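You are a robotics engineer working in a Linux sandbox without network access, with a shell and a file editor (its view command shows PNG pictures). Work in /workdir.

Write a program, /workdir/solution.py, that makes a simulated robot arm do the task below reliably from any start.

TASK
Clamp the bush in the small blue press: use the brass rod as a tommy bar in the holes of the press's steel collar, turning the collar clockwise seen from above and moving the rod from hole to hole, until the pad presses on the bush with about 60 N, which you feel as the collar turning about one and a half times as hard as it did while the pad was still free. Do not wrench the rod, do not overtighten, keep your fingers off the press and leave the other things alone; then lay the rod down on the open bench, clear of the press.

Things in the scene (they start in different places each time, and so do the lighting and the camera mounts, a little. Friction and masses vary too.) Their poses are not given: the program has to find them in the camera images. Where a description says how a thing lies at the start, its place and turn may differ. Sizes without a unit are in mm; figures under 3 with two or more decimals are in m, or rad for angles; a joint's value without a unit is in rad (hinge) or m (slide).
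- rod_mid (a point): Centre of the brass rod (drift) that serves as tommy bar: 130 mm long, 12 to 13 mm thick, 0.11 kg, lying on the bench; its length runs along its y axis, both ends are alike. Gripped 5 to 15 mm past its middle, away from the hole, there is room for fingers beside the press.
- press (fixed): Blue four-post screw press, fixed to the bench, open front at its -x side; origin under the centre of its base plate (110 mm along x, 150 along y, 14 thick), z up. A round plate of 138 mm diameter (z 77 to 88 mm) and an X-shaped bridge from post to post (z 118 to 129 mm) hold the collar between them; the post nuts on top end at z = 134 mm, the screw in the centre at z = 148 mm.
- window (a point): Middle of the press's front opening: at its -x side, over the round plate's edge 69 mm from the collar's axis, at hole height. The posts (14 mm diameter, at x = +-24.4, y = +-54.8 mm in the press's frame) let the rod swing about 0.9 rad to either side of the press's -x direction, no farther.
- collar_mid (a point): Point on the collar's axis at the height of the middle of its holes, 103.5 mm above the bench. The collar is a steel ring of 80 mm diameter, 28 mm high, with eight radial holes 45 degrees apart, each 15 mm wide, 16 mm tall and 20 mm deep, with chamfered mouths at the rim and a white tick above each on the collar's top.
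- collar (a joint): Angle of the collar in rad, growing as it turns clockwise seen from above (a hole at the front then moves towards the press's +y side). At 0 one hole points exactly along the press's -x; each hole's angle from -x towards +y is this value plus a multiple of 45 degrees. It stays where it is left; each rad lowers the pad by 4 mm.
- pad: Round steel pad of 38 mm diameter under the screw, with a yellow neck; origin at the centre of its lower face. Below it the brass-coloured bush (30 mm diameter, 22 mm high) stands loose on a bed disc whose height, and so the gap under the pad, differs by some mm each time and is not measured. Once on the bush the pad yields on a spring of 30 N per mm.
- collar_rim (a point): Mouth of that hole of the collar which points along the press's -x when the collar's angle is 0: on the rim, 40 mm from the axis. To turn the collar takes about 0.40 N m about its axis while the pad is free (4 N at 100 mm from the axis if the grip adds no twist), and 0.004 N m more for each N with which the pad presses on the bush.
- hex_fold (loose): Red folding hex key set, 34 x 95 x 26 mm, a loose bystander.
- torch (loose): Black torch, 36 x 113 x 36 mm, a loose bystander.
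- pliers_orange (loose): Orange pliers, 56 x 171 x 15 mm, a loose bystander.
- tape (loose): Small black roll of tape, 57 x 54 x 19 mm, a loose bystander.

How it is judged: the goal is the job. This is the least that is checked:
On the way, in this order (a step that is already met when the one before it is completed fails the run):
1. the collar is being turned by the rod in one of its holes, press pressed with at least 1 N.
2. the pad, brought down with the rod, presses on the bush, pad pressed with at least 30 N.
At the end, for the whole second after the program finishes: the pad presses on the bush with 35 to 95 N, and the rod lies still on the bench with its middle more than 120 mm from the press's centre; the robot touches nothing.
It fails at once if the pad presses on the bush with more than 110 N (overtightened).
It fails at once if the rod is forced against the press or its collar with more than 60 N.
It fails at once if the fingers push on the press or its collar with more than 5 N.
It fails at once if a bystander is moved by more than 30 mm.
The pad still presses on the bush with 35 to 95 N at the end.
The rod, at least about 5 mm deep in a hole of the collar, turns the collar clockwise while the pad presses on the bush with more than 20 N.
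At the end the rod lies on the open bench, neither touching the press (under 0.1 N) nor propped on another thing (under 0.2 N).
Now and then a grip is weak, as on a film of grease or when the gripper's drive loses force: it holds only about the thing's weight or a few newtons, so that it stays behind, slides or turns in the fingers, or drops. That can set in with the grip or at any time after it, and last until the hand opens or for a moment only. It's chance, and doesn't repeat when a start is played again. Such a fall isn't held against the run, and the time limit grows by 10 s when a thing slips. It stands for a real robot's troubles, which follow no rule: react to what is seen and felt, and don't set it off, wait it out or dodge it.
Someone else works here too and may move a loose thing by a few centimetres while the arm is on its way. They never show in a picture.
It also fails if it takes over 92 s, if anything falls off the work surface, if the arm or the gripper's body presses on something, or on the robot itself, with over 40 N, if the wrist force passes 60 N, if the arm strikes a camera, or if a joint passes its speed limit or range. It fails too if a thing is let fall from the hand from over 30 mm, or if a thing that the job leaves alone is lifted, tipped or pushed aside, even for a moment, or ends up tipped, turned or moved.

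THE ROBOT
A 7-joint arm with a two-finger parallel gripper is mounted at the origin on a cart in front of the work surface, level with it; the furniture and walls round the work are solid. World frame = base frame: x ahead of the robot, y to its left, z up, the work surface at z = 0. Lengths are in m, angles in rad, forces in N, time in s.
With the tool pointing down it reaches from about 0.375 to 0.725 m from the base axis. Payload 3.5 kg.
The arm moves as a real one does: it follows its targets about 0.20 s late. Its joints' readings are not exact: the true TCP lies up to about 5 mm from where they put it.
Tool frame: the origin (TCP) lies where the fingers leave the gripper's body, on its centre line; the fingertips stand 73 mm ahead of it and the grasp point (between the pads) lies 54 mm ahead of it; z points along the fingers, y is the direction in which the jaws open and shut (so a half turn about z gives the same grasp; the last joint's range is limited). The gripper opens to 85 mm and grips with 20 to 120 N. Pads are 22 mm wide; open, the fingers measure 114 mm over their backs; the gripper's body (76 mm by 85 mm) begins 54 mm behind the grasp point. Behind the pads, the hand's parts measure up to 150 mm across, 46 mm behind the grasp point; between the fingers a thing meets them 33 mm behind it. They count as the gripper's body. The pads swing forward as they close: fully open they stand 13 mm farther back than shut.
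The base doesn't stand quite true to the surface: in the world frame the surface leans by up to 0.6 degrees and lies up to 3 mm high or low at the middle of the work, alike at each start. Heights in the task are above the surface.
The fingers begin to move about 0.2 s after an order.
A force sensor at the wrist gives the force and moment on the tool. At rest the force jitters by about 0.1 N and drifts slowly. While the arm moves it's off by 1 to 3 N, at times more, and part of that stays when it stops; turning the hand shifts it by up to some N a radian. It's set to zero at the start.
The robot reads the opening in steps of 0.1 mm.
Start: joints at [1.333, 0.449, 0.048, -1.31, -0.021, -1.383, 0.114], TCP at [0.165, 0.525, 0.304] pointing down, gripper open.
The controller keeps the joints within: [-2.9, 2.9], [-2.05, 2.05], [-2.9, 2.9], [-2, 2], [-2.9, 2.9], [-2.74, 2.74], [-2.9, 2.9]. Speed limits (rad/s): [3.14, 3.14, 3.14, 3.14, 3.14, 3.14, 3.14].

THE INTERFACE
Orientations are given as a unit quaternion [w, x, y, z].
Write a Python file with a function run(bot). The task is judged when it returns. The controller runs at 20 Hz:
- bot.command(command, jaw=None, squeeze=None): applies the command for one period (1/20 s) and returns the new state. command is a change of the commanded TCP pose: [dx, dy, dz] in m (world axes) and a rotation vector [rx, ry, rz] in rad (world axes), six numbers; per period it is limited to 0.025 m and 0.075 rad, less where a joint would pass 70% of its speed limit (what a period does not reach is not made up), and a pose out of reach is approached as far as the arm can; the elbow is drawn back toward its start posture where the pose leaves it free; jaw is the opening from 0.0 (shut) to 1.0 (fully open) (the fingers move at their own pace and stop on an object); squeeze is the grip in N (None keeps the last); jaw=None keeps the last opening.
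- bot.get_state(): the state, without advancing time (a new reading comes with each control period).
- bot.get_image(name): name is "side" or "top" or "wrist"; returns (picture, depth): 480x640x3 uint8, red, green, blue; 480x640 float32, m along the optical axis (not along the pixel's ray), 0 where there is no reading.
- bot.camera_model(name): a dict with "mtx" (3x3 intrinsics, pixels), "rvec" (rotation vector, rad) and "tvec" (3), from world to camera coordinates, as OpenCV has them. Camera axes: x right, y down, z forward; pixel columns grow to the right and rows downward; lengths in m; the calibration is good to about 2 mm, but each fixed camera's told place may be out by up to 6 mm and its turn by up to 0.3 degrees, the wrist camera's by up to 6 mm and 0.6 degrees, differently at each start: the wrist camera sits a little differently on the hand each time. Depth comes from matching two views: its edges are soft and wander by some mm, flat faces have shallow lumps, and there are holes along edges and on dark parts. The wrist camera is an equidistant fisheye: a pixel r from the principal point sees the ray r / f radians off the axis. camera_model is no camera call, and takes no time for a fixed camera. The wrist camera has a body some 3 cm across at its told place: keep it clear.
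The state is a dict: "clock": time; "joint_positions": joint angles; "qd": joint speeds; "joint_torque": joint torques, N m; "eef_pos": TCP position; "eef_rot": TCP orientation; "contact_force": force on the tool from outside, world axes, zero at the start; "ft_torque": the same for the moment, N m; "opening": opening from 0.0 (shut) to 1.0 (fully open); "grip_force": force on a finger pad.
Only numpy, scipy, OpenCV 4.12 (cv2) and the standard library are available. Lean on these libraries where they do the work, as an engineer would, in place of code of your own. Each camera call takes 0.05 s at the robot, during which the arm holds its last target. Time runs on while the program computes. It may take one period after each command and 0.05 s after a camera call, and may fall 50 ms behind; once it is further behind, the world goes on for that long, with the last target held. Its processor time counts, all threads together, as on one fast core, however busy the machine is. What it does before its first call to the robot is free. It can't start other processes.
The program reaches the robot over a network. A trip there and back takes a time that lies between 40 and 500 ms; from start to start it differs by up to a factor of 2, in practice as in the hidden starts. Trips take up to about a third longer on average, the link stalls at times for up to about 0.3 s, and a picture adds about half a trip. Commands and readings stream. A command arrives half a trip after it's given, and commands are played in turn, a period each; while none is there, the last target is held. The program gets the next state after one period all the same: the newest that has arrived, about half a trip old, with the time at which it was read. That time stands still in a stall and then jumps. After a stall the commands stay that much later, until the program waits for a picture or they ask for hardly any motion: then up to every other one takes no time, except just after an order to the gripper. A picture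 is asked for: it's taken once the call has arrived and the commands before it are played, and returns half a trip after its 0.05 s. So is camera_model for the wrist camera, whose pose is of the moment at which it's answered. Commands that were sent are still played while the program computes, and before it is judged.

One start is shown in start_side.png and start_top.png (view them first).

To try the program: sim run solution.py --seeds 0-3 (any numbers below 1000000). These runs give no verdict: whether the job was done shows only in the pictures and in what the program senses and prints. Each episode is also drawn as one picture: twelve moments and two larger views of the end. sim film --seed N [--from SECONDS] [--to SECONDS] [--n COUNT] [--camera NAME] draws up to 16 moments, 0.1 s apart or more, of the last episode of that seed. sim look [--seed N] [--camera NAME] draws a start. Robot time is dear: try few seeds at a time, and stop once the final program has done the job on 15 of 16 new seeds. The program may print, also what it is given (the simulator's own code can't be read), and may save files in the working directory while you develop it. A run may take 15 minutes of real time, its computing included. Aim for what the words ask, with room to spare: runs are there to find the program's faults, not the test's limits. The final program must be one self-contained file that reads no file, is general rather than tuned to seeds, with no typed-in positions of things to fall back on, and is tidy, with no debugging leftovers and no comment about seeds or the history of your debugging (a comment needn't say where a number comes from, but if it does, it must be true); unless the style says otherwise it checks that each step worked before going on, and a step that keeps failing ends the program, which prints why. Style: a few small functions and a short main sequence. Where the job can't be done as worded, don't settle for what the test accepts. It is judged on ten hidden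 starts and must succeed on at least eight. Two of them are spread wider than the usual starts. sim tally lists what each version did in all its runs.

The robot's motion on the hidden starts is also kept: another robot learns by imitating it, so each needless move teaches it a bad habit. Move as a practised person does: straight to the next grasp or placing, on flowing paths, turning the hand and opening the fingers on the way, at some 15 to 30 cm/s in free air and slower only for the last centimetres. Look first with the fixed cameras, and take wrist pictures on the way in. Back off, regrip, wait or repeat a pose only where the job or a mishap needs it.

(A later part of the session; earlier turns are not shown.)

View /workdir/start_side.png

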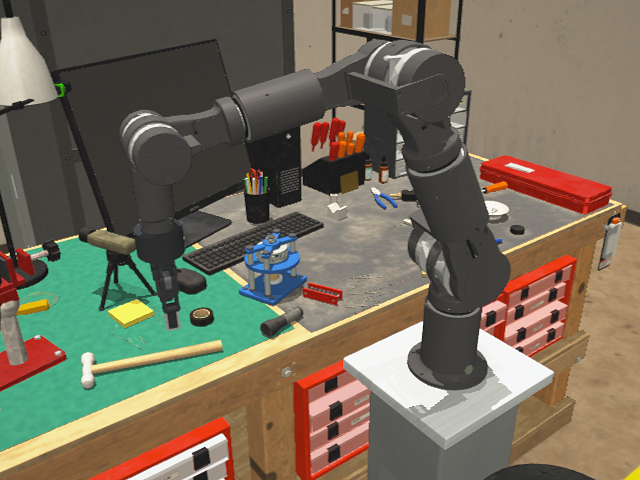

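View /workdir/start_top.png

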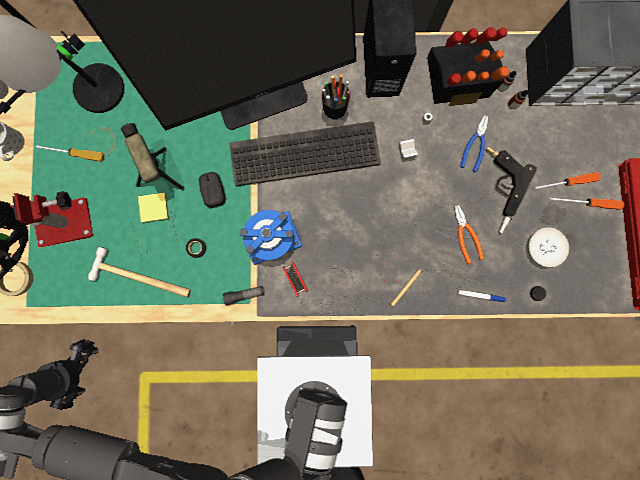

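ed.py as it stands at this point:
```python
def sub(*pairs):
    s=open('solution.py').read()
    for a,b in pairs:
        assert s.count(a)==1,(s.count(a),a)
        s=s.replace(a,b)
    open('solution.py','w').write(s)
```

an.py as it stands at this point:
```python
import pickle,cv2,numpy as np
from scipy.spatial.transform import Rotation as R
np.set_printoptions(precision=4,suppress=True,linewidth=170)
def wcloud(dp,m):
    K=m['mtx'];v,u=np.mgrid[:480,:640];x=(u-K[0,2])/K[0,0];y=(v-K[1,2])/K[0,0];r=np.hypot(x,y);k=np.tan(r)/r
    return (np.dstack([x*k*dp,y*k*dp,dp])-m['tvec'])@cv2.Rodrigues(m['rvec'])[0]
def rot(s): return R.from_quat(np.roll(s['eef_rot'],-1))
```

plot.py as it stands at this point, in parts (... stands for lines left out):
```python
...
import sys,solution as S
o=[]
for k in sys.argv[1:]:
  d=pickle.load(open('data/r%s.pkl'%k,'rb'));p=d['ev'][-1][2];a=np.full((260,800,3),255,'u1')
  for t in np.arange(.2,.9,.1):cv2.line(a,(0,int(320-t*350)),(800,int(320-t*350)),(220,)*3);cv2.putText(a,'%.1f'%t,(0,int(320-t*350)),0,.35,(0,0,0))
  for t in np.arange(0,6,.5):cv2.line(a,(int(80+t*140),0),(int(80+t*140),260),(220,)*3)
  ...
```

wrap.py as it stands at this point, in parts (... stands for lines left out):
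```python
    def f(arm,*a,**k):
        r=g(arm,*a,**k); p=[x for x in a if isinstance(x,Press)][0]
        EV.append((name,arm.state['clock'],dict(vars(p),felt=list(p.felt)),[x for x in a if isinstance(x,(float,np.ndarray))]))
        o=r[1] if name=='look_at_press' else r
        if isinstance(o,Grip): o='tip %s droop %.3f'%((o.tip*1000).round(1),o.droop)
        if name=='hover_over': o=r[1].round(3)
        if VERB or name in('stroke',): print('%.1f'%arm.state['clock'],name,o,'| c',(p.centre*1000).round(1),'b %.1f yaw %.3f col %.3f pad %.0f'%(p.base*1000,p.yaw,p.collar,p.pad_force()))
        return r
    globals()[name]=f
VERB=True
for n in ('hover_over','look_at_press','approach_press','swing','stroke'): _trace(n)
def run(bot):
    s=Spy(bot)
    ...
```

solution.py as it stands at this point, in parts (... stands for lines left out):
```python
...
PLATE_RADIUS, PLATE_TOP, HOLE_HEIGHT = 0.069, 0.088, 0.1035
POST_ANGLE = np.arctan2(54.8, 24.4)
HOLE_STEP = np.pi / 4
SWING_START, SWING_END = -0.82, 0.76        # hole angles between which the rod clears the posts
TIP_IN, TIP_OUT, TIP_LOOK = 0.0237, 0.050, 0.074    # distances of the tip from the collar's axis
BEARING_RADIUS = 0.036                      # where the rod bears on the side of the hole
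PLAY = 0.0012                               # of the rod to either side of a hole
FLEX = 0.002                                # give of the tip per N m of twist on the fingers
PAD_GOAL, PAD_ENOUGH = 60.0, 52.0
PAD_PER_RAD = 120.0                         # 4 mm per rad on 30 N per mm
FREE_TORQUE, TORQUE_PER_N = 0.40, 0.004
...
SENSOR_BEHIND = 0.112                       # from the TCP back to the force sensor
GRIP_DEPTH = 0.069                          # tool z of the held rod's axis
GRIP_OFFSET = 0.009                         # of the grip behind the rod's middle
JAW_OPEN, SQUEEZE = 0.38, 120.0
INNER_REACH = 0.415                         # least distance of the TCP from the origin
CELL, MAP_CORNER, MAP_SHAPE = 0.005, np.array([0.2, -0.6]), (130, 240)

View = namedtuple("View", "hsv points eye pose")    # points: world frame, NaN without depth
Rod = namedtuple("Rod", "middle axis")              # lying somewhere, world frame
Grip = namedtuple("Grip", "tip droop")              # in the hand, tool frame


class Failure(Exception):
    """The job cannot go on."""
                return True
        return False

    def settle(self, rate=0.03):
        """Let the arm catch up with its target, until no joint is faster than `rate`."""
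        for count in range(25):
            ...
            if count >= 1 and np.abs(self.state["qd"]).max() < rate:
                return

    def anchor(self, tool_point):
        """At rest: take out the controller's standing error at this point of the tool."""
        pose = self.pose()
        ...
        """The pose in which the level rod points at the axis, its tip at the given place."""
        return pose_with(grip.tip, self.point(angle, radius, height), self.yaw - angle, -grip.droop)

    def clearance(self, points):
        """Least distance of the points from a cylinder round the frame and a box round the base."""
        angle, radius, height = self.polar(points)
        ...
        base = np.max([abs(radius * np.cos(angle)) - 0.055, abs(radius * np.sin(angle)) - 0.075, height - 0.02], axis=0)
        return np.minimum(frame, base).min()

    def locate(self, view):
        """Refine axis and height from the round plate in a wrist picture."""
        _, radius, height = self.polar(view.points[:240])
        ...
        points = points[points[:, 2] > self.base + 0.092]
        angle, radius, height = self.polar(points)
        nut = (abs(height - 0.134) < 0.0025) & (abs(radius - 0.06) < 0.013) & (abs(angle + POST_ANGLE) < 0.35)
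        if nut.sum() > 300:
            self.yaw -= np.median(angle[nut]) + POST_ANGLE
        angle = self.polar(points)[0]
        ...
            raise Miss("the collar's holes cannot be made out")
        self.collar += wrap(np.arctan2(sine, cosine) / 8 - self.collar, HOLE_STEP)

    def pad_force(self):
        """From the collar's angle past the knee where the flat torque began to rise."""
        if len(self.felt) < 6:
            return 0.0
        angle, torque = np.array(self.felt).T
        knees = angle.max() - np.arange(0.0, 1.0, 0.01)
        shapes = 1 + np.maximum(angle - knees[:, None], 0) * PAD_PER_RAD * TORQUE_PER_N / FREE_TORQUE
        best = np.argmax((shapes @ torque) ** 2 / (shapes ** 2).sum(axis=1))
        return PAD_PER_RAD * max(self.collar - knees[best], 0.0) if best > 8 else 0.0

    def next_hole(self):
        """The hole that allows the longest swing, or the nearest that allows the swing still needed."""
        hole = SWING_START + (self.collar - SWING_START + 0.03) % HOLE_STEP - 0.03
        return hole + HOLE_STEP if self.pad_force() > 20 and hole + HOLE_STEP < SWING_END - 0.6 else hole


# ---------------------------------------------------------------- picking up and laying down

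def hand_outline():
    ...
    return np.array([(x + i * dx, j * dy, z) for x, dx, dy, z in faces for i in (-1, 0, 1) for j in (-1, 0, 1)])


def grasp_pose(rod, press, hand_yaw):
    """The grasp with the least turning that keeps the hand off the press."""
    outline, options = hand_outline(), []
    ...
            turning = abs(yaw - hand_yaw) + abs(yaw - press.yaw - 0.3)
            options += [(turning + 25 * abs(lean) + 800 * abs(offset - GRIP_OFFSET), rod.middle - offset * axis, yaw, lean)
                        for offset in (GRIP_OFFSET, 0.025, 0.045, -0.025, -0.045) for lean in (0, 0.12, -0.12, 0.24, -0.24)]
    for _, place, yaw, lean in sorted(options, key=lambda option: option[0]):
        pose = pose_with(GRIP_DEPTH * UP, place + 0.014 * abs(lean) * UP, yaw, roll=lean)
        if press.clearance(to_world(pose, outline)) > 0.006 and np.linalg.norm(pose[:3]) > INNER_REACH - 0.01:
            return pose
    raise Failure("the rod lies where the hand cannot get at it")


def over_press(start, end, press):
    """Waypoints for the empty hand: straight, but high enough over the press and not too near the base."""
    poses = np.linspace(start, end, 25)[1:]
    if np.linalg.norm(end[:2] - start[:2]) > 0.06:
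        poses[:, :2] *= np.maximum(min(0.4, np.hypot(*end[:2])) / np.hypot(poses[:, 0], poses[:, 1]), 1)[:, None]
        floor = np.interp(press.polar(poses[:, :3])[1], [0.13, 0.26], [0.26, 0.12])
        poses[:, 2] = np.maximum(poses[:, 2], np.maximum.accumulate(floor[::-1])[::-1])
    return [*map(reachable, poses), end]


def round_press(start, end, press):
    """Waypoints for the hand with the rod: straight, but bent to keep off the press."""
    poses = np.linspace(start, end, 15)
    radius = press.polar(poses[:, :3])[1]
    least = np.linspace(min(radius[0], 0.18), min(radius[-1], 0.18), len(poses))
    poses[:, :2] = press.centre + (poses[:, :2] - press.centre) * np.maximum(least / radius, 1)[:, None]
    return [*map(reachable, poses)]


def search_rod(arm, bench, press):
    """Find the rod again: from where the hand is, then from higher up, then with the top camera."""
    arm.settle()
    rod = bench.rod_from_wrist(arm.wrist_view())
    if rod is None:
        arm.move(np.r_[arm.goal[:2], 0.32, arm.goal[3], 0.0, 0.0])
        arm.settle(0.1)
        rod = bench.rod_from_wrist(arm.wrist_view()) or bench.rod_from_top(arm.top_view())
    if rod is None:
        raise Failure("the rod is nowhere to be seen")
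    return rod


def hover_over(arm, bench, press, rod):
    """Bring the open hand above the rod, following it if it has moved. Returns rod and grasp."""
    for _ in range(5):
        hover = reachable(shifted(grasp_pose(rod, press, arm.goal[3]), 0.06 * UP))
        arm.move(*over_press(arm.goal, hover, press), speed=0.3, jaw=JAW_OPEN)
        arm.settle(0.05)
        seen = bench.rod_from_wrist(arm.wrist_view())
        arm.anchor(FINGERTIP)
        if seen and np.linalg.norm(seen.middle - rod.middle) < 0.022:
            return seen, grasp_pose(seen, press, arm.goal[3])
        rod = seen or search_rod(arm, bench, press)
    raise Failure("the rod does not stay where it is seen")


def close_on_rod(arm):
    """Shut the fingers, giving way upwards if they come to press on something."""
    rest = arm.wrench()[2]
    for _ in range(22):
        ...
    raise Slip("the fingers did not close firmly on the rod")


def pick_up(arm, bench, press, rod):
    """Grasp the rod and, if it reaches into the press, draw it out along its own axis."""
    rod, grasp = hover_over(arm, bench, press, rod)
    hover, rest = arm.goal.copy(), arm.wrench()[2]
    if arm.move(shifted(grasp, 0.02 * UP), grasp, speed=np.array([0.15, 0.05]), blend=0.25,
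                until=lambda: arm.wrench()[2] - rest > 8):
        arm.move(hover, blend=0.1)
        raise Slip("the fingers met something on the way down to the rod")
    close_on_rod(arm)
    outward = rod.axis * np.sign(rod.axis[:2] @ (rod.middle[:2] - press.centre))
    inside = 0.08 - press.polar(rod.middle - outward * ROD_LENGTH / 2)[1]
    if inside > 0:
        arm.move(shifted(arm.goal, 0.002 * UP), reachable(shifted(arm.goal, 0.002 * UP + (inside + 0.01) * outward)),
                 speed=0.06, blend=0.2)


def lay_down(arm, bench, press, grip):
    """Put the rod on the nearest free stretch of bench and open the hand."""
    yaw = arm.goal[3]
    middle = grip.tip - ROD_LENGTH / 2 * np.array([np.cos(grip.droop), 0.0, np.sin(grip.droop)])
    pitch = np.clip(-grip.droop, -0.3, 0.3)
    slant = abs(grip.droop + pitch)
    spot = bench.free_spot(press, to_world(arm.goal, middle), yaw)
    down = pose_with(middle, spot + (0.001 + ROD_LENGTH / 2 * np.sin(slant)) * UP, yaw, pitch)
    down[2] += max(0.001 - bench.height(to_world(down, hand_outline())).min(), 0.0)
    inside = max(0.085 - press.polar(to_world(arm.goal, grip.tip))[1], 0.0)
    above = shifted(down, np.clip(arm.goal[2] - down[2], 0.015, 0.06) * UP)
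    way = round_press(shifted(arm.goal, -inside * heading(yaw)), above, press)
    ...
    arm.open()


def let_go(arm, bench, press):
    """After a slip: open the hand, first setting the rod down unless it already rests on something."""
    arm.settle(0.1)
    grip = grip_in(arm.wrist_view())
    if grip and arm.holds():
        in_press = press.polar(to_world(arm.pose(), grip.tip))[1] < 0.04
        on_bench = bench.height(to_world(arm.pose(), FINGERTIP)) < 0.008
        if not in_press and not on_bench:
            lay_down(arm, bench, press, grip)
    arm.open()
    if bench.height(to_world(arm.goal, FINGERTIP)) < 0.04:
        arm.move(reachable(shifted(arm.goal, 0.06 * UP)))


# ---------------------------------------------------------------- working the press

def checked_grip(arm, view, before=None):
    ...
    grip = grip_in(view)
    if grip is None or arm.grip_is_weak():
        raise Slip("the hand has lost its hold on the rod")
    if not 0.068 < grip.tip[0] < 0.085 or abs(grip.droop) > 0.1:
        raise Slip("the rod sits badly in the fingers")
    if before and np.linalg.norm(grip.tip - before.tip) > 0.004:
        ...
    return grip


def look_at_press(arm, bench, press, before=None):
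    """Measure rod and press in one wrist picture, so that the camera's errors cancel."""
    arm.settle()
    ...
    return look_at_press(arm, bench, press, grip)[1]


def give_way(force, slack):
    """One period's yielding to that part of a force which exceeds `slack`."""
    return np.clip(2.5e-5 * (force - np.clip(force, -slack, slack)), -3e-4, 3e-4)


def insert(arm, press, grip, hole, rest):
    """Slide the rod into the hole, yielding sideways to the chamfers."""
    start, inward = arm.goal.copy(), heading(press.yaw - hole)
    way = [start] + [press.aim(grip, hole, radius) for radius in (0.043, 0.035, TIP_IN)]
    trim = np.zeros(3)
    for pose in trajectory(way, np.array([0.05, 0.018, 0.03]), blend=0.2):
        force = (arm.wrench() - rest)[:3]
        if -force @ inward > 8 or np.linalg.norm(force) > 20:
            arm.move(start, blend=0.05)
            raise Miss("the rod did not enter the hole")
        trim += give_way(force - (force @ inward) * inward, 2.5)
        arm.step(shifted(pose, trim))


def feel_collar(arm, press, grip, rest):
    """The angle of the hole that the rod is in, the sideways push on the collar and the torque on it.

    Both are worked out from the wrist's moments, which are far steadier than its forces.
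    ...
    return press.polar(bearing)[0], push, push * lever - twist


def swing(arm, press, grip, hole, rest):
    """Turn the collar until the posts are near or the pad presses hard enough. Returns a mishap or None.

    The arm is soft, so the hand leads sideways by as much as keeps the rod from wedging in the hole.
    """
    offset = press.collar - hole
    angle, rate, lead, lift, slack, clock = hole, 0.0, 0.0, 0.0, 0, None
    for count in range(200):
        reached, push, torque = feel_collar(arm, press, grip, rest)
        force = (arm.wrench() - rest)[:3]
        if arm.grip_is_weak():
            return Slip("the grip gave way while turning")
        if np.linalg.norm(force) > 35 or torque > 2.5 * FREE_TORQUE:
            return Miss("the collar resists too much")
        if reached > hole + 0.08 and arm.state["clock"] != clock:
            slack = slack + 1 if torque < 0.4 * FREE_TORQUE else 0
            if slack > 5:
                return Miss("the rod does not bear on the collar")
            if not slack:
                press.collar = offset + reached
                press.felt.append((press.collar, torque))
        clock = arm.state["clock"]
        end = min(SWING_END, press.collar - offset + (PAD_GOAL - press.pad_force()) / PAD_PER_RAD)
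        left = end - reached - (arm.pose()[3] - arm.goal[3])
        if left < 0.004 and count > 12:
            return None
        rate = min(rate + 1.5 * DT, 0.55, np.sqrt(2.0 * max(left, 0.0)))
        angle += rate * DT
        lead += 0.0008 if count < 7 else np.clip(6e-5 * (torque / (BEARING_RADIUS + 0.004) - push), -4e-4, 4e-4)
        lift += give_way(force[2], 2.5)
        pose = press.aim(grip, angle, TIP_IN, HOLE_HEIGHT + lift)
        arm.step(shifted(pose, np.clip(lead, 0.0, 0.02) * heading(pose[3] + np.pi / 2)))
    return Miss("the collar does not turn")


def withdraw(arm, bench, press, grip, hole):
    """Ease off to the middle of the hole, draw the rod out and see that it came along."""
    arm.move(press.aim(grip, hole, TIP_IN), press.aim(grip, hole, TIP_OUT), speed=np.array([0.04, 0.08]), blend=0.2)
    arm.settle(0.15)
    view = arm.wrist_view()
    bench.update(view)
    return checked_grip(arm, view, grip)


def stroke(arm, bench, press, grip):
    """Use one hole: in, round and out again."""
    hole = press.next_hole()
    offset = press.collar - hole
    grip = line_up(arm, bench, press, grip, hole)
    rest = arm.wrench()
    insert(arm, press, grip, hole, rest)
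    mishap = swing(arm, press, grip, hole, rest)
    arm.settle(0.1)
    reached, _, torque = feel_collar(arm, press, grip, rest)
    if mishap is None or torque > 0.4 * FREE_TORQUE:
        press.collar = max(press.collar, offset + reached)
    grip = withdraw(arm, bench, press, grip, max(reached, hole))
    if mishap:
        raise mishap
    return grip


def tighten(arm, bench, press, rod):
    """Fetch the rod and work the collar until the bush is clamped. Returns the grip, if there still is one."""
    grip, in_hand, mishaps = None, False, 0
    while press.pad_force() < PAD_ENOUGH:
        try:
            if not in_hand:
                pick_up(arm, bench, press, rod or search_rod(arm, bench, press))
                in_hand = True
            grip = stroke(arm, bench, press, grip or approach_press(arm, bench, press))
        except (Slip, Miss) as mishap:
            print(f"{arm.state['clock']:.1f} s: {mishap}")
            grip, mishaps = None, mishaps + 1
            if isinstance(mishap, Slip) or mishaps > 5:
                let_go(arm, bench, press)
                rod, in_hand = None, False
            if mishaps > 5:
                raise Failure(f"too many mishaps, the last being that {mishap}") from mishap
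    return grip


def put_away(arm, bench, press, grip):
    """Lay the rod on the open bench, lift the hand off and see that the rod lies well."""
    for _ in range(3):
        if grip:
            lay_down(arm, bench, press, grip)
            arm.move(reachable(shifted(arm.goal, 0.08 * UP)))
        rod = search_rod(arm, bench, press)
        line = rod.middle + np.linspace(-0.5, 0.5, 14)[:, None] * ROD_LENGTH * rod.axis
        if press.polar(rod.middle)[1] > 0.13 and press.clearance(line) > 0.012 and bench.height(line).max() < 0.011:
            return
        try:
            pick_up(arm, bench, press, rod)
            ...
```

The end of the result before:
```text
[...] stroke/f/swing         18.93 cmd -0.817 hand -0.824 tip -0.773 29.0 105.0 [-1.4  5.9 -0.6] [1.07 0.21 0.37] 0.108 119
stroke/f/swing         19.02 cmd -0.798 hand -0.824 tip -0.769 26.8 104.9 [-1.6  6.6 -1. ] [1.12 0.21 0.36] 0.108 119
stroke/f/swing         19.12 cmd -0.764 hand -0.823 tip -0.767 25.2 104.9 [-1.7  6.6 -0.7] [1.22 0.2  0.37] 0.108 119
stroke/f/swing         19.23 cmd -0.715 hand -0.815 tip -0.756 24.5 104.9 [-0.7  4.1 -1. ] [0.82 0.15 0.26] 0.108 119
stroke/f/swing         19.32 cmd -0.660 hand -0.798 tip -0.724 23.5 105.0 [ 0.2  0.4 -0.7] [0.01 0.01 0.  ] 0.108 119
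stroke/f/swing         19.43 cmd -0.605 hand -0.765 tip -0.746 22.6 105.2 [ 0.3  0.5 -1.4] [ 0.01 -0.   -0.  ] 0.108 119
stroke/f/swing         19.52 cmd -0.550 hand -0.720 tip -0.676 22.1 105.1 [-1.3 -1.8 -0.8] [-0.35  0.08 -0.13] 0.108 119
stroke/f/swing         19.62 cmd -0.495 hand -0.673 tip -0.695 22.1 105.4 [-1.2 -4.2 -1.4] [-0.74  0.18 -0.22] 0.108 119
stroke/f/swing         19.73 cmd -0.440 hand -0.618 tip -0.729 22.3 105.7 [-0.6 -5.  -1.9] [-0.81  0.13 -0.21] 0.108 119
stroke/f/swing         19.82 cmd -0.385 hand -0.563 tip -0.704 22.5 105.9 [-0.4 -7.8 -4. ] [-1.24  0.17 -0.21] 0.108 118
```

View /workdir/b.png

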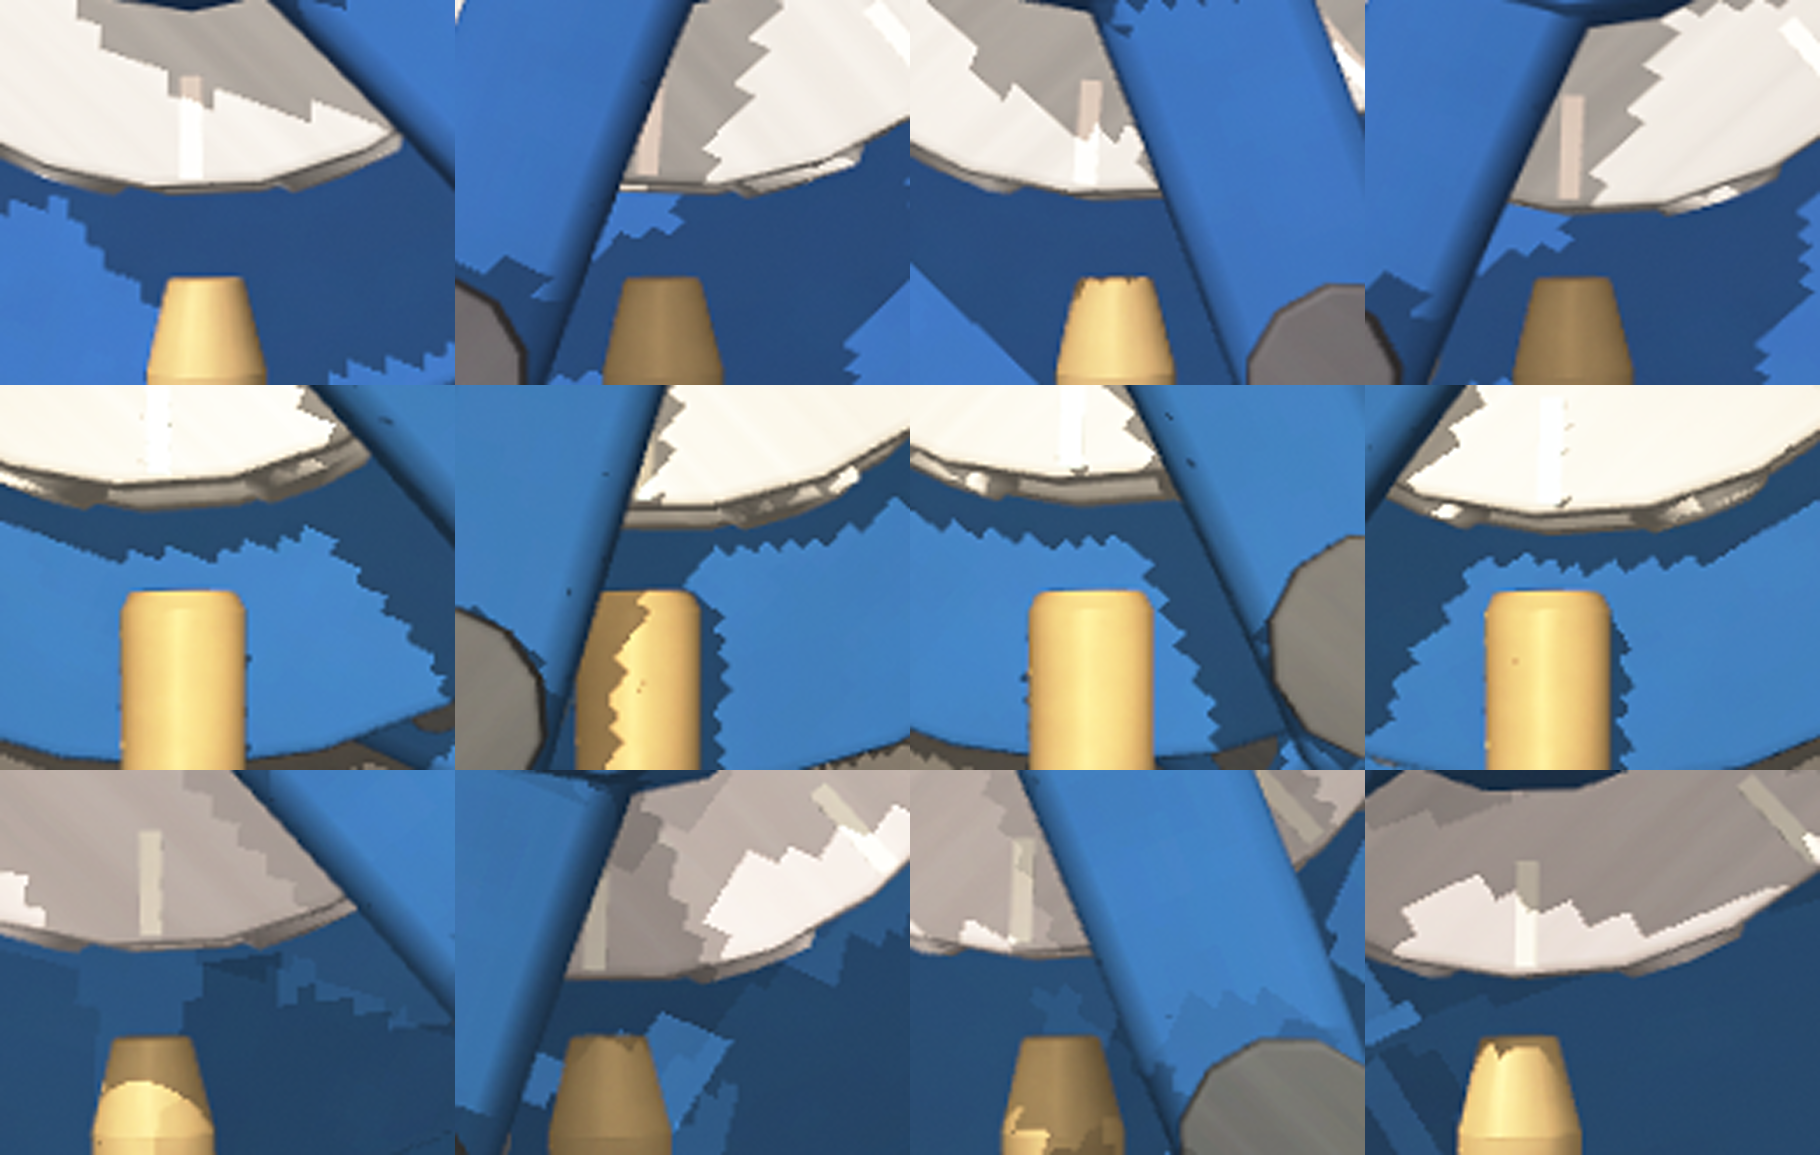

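```bash
cd /workdir; cat >> ed.py <<'E'
def block(a,b,new):
    s=open('solution.py').read();i=s.index(a);j=s.index(b,i)
    open('solution.py','w').write(s[:i]+new+s[j:])
E
python3 - <<'E'
from ed import *
sub(("FLEX = 0.002 ","FLEX = 0.001 "),("60.0, 52.0","60.0, 50.0"),
("TIP_IN, TIP_OUT, TIP_LOOK = 0.0237, 0.050, 0.074    # distances of the tip from the collar's axis",
 "TIP_IN, TIP_OUT = 0.0237, 0.050             # distances of the tip from the collar's axis\nLOOK_ANGLE, LOOK_RADIUS = -0.48, 0.072      # place from which the wrist camera sees into the holes"),
('''Grip = namedtuple("Grip", "tip droop")              # in the hand, tool frame
''','''Grip = namedtuple("Grip", "tip droop")              # in the hand, tool frame
USUAL_GRIP = Grip(np.array([ROD_LENGTH / 2 + GRIP_OFFSET, 0.0, GRIP_DEPTH]), 0.0)
'''),
("if nut.sum() > 300:","if nut.sum() > 300 and self.polar(view.eye)[0] < LOOK_ANGLE + 0.2:"))
block("    def settle(","    def anchor",'''    def settle(self, speed=0.006):
        """Let the arm catch up with its target, until the rod's tip is slower than `speed`."""
        trail = []
        for _ in range(25):
            self.step(self.goal)
            now, tip = self.state["clock"], to_world(self.pose(), USUAL_GRIP.tip)
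            rates = [np.linalg.norm(tip - place) / (now - then) for then, place in trail if now - then > 0.08]
            if rates and rates[-1] < speed and np.linalg.norm(tip - to_world(self.goal, USUAL_GRIP.tip)) < 0.008:
                return
            trail.append((now, tip))

''')
block("    def clearance(","    def locate",'''    def look_pose(self, camera, angle):
        """The pose from which the camera sees the holes near `angle`, the rod being at their height."""
        return reachable(self.aim(USUAL_GRIP, max(angle, LOOK_ANGLE), LOOK_RADIUS + camera[0] - USUAL_GRIP.tip[0]))

    def clearance(self, points):
        """Least distance of the points from simple hulls round the frame, the screw and the base."""
        angle, radius, height = self.polar(points)
        frame = np.maximum(radius - 0.073, height - 0.135)
        screw = np.maximum(radius - 0.015, height - 0.149)
        base = np.max([abs(radius * np.cos(angle)) - 0.055, abs(radius * np.sin(angle)) - 0.075, height - 0.02], axis=0)
        return np.min([frame, screw, base])

''')
block("    def pad_force(","# ---------------------------------------------------------------- picking",'''    def pad_force(self):
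        """From the collar's angle past the knee where the flat torque began to rise."""
        if len(self.felt) < 15:
            return 0.0
        angle, torque = np.array(self.felt).T
        knees = angle.max() - np.arange(0.0, np.clip(np.ptp(angle) - 0.15, 0.01, 1.0), 0.01)
        shapes = 1 + np.maximum(angle - knees[:, None], 0) * PAD_PER_RAD * TORQUE_PER_N / FREE_TORQUE
        knee = knees[np.argmax((shapes @ torque) ** 2 / (shapes ** 2).sum(axis=1))]
        return PAD_PER_RAD * max(self.collar - knee, 0.0) if knee < angle.max() - 0.08 else 0.0

    def next_hole(self):
        """The hole that allows the longest swing, or a nearer one if little is left to do."""
        hole = SWING_START + (self.collar - SWING_START) % HOLE_STEP
        return hole + HOLE_STEP if self.pad_force() > 25 and hole + HOLE_STEP < SWING_END - 0.6 else hole


''')
sub(("-0.82, 0.76 ","-0.85, 0.76 "),
('''def grasp_pose(rod, press, hand_yaw):''','''def grasp_pose(rod, bench, press, hand_yaw):'''),
('''    for _, place, yaw, lean in sorted(options, key=lambda option: option[0]):
        pose = pose_with(GRIP_DEPTH * UP, place + 0.014 * abs(lean) * UP, yaw, roll=lean)
''','''    for _, place, yaw, lean in sorted(options, key=lambda option: option[0]):
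        deeper = np.clip(bench.height(place) - 0.05, 0.0, 0.004)
        pose = pose_with(GRIP_DEPTH * UP, place + (0.012 * abs(lean) - deeper) * UP, yaw, roll=lean)
'''))
block("def over_press(","def close_on_rod",'''def over_press(start, end, press):
    """Waypoints for the empty hand: straight, but high enough over the press and not too near the base."""
    poses = np.linspace(shifted(start, np.clip(end[2] - start[2], 0.0, 0.06) * UP), end, 25)
    if np.linalg.norm(end[:2] - start[:2]) > 0.06 or abs(end[3] - start[3]) > 0.6:
        poses[1:, :2] *= np.maximum(min(0.4, np.hypot(*end[:2])) / np.hypot(*poses[1:, :2].T), 1)[:, None]
        floor = np.interp(press.polar(poses[:, :3])[1], [0.13, 0.24], [0.255, 0.12])
        poses[:, 2] = np.maximum(poses[:, 2], np.maximum.accumulate(floor[::-1])[::-1])
    return [*map(reachable, poses), end]


def round_press(start, end, press):
    """Waypoints for the hand with the rod: straight, but bent to keep fingers and tip off the press."""
    poses, share = np.linspace(start, end, 15), np.linspace(0.0, 1.0, 15)
    for part, distance in ((FINGERTIP, 0.15), (USUAL_GRIP.tip, 0.09)):
        outward = np.array([to_world(pose, part)[:2] for pose in poses]) - press.centre
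        radius = np.linalg.norm(outward, axis=1)
        least = np.minimum(radius[0] + 0.12 * share, radius[-1] + 0.12 * (1 - share)).clip(None, distance)
        poses[:, :2] += outward * np.maximum(least / radius - 1, 0.0)[:, None]
    return [*map(reachable, poses)]


def search_rod(arm, bench):
    """Find the rod again: from where the hand is, then from higher up, then with the top camera."""
    arm.settle(0.02)
    rod = bench.rod_from_wrist(arm.wrist_view())
    if rod is None:
        arm.move(np.r_[arm.goal[:2], 0.32, arm.goal[3], 0.0, 0.0])
        arm.settle(0.03)
        rod = bench.rod_from_wrist(arm.wrist_view()) or bench.rod_from_top(arm.top_view())
    if rod is None:
        raise Failure("the rod is nowhere to be seen")
    return rod


def hover_over(arm, bench, press, rod):
    """Bring the open hand above the rod, following it if it has moved. Returns the rod as seen from there."""
    for _ in range(5):
        hover = reachable(shifted(grasp_pose(rod, bench, press, arm.goal[3]), 0.06 * UP))
        arm.move(*over_press(arm.goal, hover, press), speed=0.3, jaw=JAW_OPEN)
        arm.settle(0.012)
        seen = bench.rod_from_wrist(arm.wrist_view())
        if seen and np.linalg.norm(seen.middle - rod.middle) < 0.022 and abs(seen.axis @ rod.axis) > 0.97:
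            return seen
        rod = seen or search_rod(arm, bench)
    raise Failure("the rod does not stay where it is seen")


''')
block("def pick_up(","def lay_down",'''def pick_up(arm, bench, press, rod):
    """Grasp the rod and, if it reaches into the press, draw it out along its own axis."""
    gap = grasp_pose(rod, bench, press, arm.goal[3]) - arm.pose()
    if np.linalg.norm(gap[:3]) > 0.02 or abs(gap[:3] @ heading(arm.goal[3] + np.pi / 2)) > 0.006 or abs(gap[3]) > 0.2:
        rod = hover_over(arm, bench, press, rod)
    arm.anchor(FINGERTIP)
    grasp, rest = grasp_pose(rod, bench, press, arm.goal[3]), arm.wrench()[2]
    above = shifted(grasp, np.clip(arm.goal[2] - grasp[2], 0.0, 0.02) * UP)
    if arm.move(above, grasp, speed=np.array([0.15, 0.05]), blend=0.25, until=lambda: arm.wrench()[2] - rest > 8):
        arm.move(shifted(arm.goal, 0.05 * UP), blend=0.1)
        raise Slip("the fingers met something on the way down to the rod")
    close_on_rod(arm)
    outward = rod.axis * np.sign(rod.axis[:2] @ (rod.middle[:2] - press.centre))
    inside = 0.08 - press.polar(rod.middle - outward * ROD_LENGTH / 2)[1]
    if inside > 0:
        eased = shifted(arm.goal, 0.002 * UP)
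        arm.move(eased, reachable(shifted(eased, inside * outward)), speed=0.07, blend=0.2)
    if abs(rod.axis[2]) > MOST_DROOP:
        raise Slip("the rod had to be taken aslant and needs a new grip")


''')
sub(("JAW_OPEN, SQUEEZE =","MOST_DROOP = 0.1                            # of the rod in the fingers, if it is to be worked with\nJAW_OPEN, SQUEEZE ="),
("abs(grip.droop) > 0.1:","abs(grip.droop) > MOST_DROOP:"),
("inside = max(0.085 -","inside = max(0.078 -"))
block("def let_go(","# ---------------------------------------------------------------- working",'''def let_go(arm, bench, press):
    """After a slip: open the hand, first setting the rod down unless it already rests on something."""
    arm.settle(0.03)
    grip = grip_in(arm.wrist_view())
    if grip and arm.holds():
        in_hole = press.polar(to_world(arm.pose(), grip.tip))[1] < 0.035
        on_bench = bench.height(to_world(arm.pose(), FINGERTIP)) < 0.008
        if not in_hole and not on_bench:
            lay_down(arm, bench, press, grip)
    arm.open()


''')
block("def look_at_press(","def give_way",'''def carry_to_press(arm, bench, press):
    lifted = shifted(arm.goal, max(0.055 - bench.height(to_world(arm.goal, FINGERTIP)), 0.0) * UP)
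    way = round_press(lifted, press.look_pose(arm.camera_place, LOOK_ANGLE), press)
    if arm.move(*way, speed=0.26, until=arm.grip_is_weak):
        raise Slip("the grip gave way on the way to the press")


def swing_back(arm, press):
    """Take the tip round the collar to where the next hole can be seen."""
    look = press.look_pose(arm.camera_place, press.next_hole())
    ends = [press.polar(to_world(pose, USUAL_GRIP.tip)) for pose in (arm.goal, look)]
    way = [reachable(press.aim(USUAL_GRIP, *place)) for place in np.linspace(*ends, 16)[1:]]
    if arm.move(*way, speed=0.22, blend=0.3, until=arm.grip_is_weak):
        raise Slip("the grip gave way between two holes")


def look_at_press(arm, bench, press, before):
    """Measure rod, press and holes in one wrist picture, so that the camera's errors cancel."""
    arm.settle()
    view = arm.wrist_view()
    grip = checked_grip(arm, view, before)
    arm.anchor(grip.tip)
    bench.update(view)
    press.locate(view)
    press.read_collar(view)
    return grip


''')
block("def insert(","def feel_collar",'''def insert(arm, press, grip, hole, rest):
    """Curve in to the hole, steering by the joints' readings up to its mouth and by feel inside."""
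    inward, mouth = heading(press.yaw - hole), press.point(hole, 0.04)
    way = [press.aim(grip, hole, radius) for radius in (0.053, 0.044, 0.035, TIP_IN)]
    trim = np.zeros(3)
    for pose in trajectory([arm.goal, *way], np.array([0.12, 0.035, 0.02, 0.03]), spin=0.8, blend=0.25):
        force, tip = (arm.wrench() - rest)[:3], to_world(arm.pose(), grip.tip)
        if -force @ inward > 10 or np.linalg.norm(force) > 20:
            arm.move(way[0], blend=0.05)
            raise Miss("the rod did not enter the hole")
        nudge = 0.12 * (mouth - tip) if 0.04 < press.polar(tip)[1] < 0.047 else give_way(force, 2.5)
        trim += nudge - (nudge @ inward) * inward
        arm.step(shifted(pose, trim))


''')
block("def swing(arm","def put_away",'''def swing(arm, press, grip, hole, rest):
    """Turn the collar until the posts are near or the pad presses hard enough. Returns a mishap or None.

    The arm is soft, so its target is trimmed: inwards to keep the rod's depth, sideways to keep
    the rod bearing at the mouth instead of wedging, and upwards to keep it off floor and roof.
    """
    offset = press.collar - hole
    trim = np.array([0.0, 0.0, arm.goal[2] - press.aim(grip, hole, TIP_IN)[2]])
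    angle, rate, slack, clock = hole, 0.0, 0, None
    for count in range(160):
        reached, push, torque = feel_collar(arm, press, grip, rest)
        pose, force = arm.pose(), (arm.wrench() - rest)[:3]
        if arm.grip_is_weak():
            return Slip("the grip gave way while turning")
        if np.linalg.norm(force) > 35 or torque > 2.3 * FREE_TORQUE:
            return Miss("the collar resists too much")
        if reached > hole + 0.08 and arm.state["clock"] != clock:
            slack = slack + 1 if torque < 0.6 * FREE_TORQUE else 0
            if slack > 8:
                return Miss("the rod does not bear on the collar")
            if not slack:
                press.collar = offset + reached
                press.felt.append((press.collar, torque))
        clock = arm.state["clock"]
        end = min(SWING_END, press.collar - offset + (PAD_GOAL - press.pad_force()) / PAD_PER_RAD)
        under_way = pose[3] - arm.goal[3]
        left = min(end - reached - under_way, SWING_END + 0.17 - angle)
        if left < 0.015 and under_way < 0.03:
            return None
        rate = np.clip(4.0 * left, 0.0, min(rate + 1.5 * DT, 0.55))
        angle += rate * DT
        trim += [0.05 * (press.polar(to_world(pose, grip.tip))[1] - TIP_IN),
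                 0.0008 if count < 7 else np.clip(6e-5 * (torque / (BEARING_RADIUS + 0.004) - push), -4e-4, 4e-4),
                 give_way(force[2], 2.5)]
        trim = trim.clip([-0.002, 0.0, -0.006], [0.005, 0.02, 0.006])
        target = press.aim(grip, angle, TIP_IN)
        arm.step(shifted(target, Rotation.from_euler("z", target[3]).apply(trim)))
    return Miss("the collar does not turn")


def withdraw(arm, bench, press, grip, hole):
    """Ease off to the middle of the hole, draw the rod out and see that it came along."""
    arm.move(press.aim(grip, hole, TIP_IN), press.aim(grip, hole, TIP_OUT), speed=np.array([0.05, 0.09]), blend=0.2)
    arm.settle(0.045)
    view = arm.wrist_view()
    bench.update(view)
    return checked_grip(arm, view, grip)


def stroke(arm, bench, press, grip):
    """Use one hole: look, in, round and out again."""
    grip = look_at_press(arm, bench, press, grip)
    hole, rest = press.next_hole(), arm.wrench()
    offset = press.collar - hole
    insert(arm, press, grip, hole, rest)
    mishap = swing(arm, press, grip, hole, rest)
    if mishap:
        arm.move(arm.goal, blend=0.3)
    reached, _, torque = feel_collar(arm, press, grip, rest)
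    if torque > 0.6 * FREE_TORQUE:
        press.collar = max(press.collar, offset + reached)
    grip = withdraw(arm, bench, press, grip, max(reached, hole))
    if mishap:
        raise mishap
    return grip


def tighten(arm, bench, press, rod):
    """Fetch the rod and work the collar until the bush is clamped. Returns the grip, if there still is one."""
    grip, in_hand, mishaps = None, False, 0
    while press.pad_force() < PAD_ENOUGH:
        try:
            if in_hand:
                swing_back(arm, press)
            else:
                pick_up(arm, bench, press, rod or search_rod(arm, bench))
                carry_to_press(arm, bench, press)
                in_hand = True
            grip = stroke(arm, bench, press, grip)
        except (Slip, Miss) as mishap:
            print(f"{arm.state['clock']:.1f} s: {mishap}.")
            mishaps += 1
            if isinstance(mishap, Slip):
                let_go(arm, bench, press)
                rod, grip, in_hand = None, None, False
        if mishaps > 7 or press.collar > 4 * np.pi:
            let_go(arm, bench, press)
            raise Failure("too many mishaps" if mishaps > 7 else "the pad does not meet the bush")
    return grip


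''')
sub(("        rod = search_rod(arm, bench, press)\n","        rod = search_rod(arm, bench)\n"))
E
sed -i "s/'approach_press',//; s/o=r\[1\] if name=='look_at_press' else r/o=r/; s/o=r\[1\].round(3)/o=(r.middle.round(3),r.axis.round(2))/" wrap.py
cat > summ.py <<'E'
from an import *
import sys
for k in sys.argv[1:]:
  d=pickle.load(open('data/r%s.pkl'%k,'rb'));o={}
  for t,g,s in d['log']:
    n=next((n for n in('insert','swing_back','swing','withdraw','close_on','carry','lay_down','let_go','pick_up') if n in t),'other');o[n]=max(o.get(n,0),round(np.linalg.norm(s['contact_force'])))
  print(k,o,'q4 %.3f'%min(l[2]['joint_positions'][3] for l in d['log']))
E
cat > go.sh <<'E'
cat solution.py wrap.py $2 > dev.py; sim run dev.py --seeds $1 | tee out.txt | grep -v drawn; K=$(awk '/key/{print $2}' out.txt); python3 summ.py $K; python3 plot.py $K
E
bash go.sh 20-23
```

View /workdir/a.png

```text
seed 20: ran (28.83 s, 0.05 s of it while the program computed)
  peaks (forces smoothed over 0.04 s; joint_speed as a share of its limit): {'wrist_N': 17.58, 'joint_speed': 0.54}; upsets: ['rod was moved 26 mm at 3.1 s']
  printed:
    5.6 hover_over (array([ 0.442, -0.287,  0.006]), array([-0.79,  0.61, -0.01])) | c [495.5 108. ] b 1.0 yaw 0.060 col 0.000 pad 0
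    9.5 look_at_press tip [74.3 -0.3 68.7] droop -0.004 | c [500.5 113.6] b -1.5 yaw 0.064 col -0.306 pad 0
    13.6 swing None | c [500.5 113.6] b -1.5 yaw 0.064 col 0.727 pad 0
    14.8 stroke tip [74.6 -0.  68.7] droop -0.002 | c [500.5 113.6] b -1.5 yaw 0.064 col 0.727 pad 0
    16.7 look_at_press tip [74.3 -0.3 68.6] droop -0.005 | c [500.6 113.8] b -1.6 yaw 0.061 col 0.723 pad 0
    22.0 swing None | c [500.6 113.8] b -1.6 yaw 0.061 col 2.262 pad 56
    23.2 stroke tip [74.3 -0.2 68.7] droop -0.003 | c [500.6 113.8] b -1.6 yaw 0.061 col 2.262 pad 56
    Done: the pad presses on the bush with about 56 N.
    key 089585
seed 21: ran (27.42 s)
  peaks (forces smoothed over 0.04 s; joint_speed as a share of its limit): {'wrist_N': 18.03, 'joint_speed': 0.56}
  printed:
    4.5 hover_over (array([ 0.528, -0.317,  0.007]), array([-0.59,  0.81, -0.01])) | c [522.1  34.4] b 4.1 yaw -0.180 col 0.000 pad 0
    8.5 look_at_press tip [73.8  0.1 67.5] droop -0.009 | c [522.3  29.1] b -0.6 yaw -0.212 col 0.116 pad 0
    13.2 swing None | c [522.3  29.1] b -0.6 yaw -0.212 col 1.514 pad 0
    14.4 stroke tip [74.1  0.3 67.5] droop -0.010 | c [522.3  29.1] b -0.6 yaw -0.212 col 1.514 pad 0
    16.1 look_at_press tip [74.1  0.2 67.4] droop -0.009 | c [522.2  29.3] b -0.6 yaw -0.207 col 1.554 pad 0
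    20.9 swing None | c [522.2  29.3] b -0.6 yaw -0.207 col 2.829 pad 56
    22.2 stroke tip [74.1  0.2 67.5] droop -0.009 | c [522.2  29.3] b -0.6 yaw -0.207 col 2.829 pad 56
    Done: the pad presses on the bush with about 56 N.
    key 285162
seed 22: ran (26.91 s, 0.05 s of it while the program computed)
  peaks (forces smoothed over 0.04 s; joint_speed as a share of its limit): {'wrist_N': 16.41, 'joint_speed': 0.49}
  printed:
    4.6 hover_over (array([ 0.375, -0.398,  0.006]), array([-0.75,  0.66, -0.02])) | c [590.1 -51.8] b 0.9 yaw 0.169 col 0.000 pad 0
    9.1 look_at_press tip [73.1 -0.2 67.6] droop -0.015 | c [594.9 -50.4] b 0.1 yaw 0.132 col 0.253 pad 0
    13.5 swing None | c [594.9 -50.4] b 0.1 yaw 0.132 col 1.528 pad 0
    14.7 stroke tip [73.  -0.  67.5] droop -0.018 | c [594.9 -50.4] b 0.1 yaw 0.132 col 1.528 pad 0
    16.4 look_at_press tip [73.1 -0.3 67.6] droop -0.014 | c [595.  -50.3] b 0.0 yaw 0.134 col 1.554 pad 0
    20.9 swing None | c [595.  -50.3] b 0.0 yaw 0.134 col 2.605 pad 56
    22.5 stroke tip [73.4 -0.3 67.6] droop -0.016 | c [595.  -50.3] b 0.0 yaw 0.134 col 2.605 pad 56
    Done: the pad presses on the bush with about 56 N.
    key 408277
seed 23: ran (27.37 s, 0.05 s of it while the program computed)
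  peaks (forces smoothed over 0.04 s; joint_speed as a share of its limit): {'wrist_N': 18.72, 'joint_speed': 0.54}; upsets: ['rod was moved 27 mm at 2.8 s']
  printed:
    5.2 hover_over (array([ 0.475, -0.254,  0.006]), array([-0.63,  0.78, -0.01])) | c [512.4  67.7] b -0.9 yaw -0.095 col 0.000 pad 0
    8.9 look_at_press tip [74.1  0.1 68.1] droop -0.003 | c [515.3  71. ] b -1.6 yaw -0.124 col 0.314 pad 0
    13.4 swing None | c [515.3  71. ] b -1.6 yaw -0.124 col 1.513 pad 0
    14.9 stroke tip [73.8  0.4 68.2] droop -0.001 | c [515.3  71. ] b -1.6 yaw -0.124 col 1.513 pad 0
    16.6 look_at_press tip [74.1  0.2 68.1] droop -0.002 | c [515.4  71.2] b -1.7 yaw -0.124 col 1.556 pad 0
    21.6 swing None | c [515.4  71.2] b -1.7 yaw -0.124 col 2.974 pad 56
    22.9 stroke tip [73.8  0.3 68.2] droop -0.003 | c [515.4  71.2] b -1.7 yaw -0.124 col 2.974 pad 56
    Done: the pad presses on the bush with about 56 N.
    key 817809
4 run
089585 {'other': 4, 'pick_up': 2, 'close_on': 16, 'carry': 17, 'insert': 3, 'swing': 17, 'withdraw': 18, 'swing_back': 4, 'lay_down': 2} q4 -1.998
285162 {'other': 4, 'pick_up': 2, 'close_on': 1, 'carry': 5, 'insert': 2, 'swing': 16, 'withdraw': 18, 'swing_back': 3, 'lay_down': 4} q4 -1.996
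408277 {'other': 3, 'pick_up': 2, 'close_on': 1, 'carry': 4, 'insert': 2, 'swing': 16, 'withdraw': 16, 'swing_back': 3, 'lay_down': 3} q4 -1.959
817809 {'other': 4, 'pick_up': 2, 'close_on': 12, 'carry': 12, 'insert': 3, 'swing': 19, 'withdraw': 19, 'swing_back': 3, 'lay_down': 3} q4 -1.998
```

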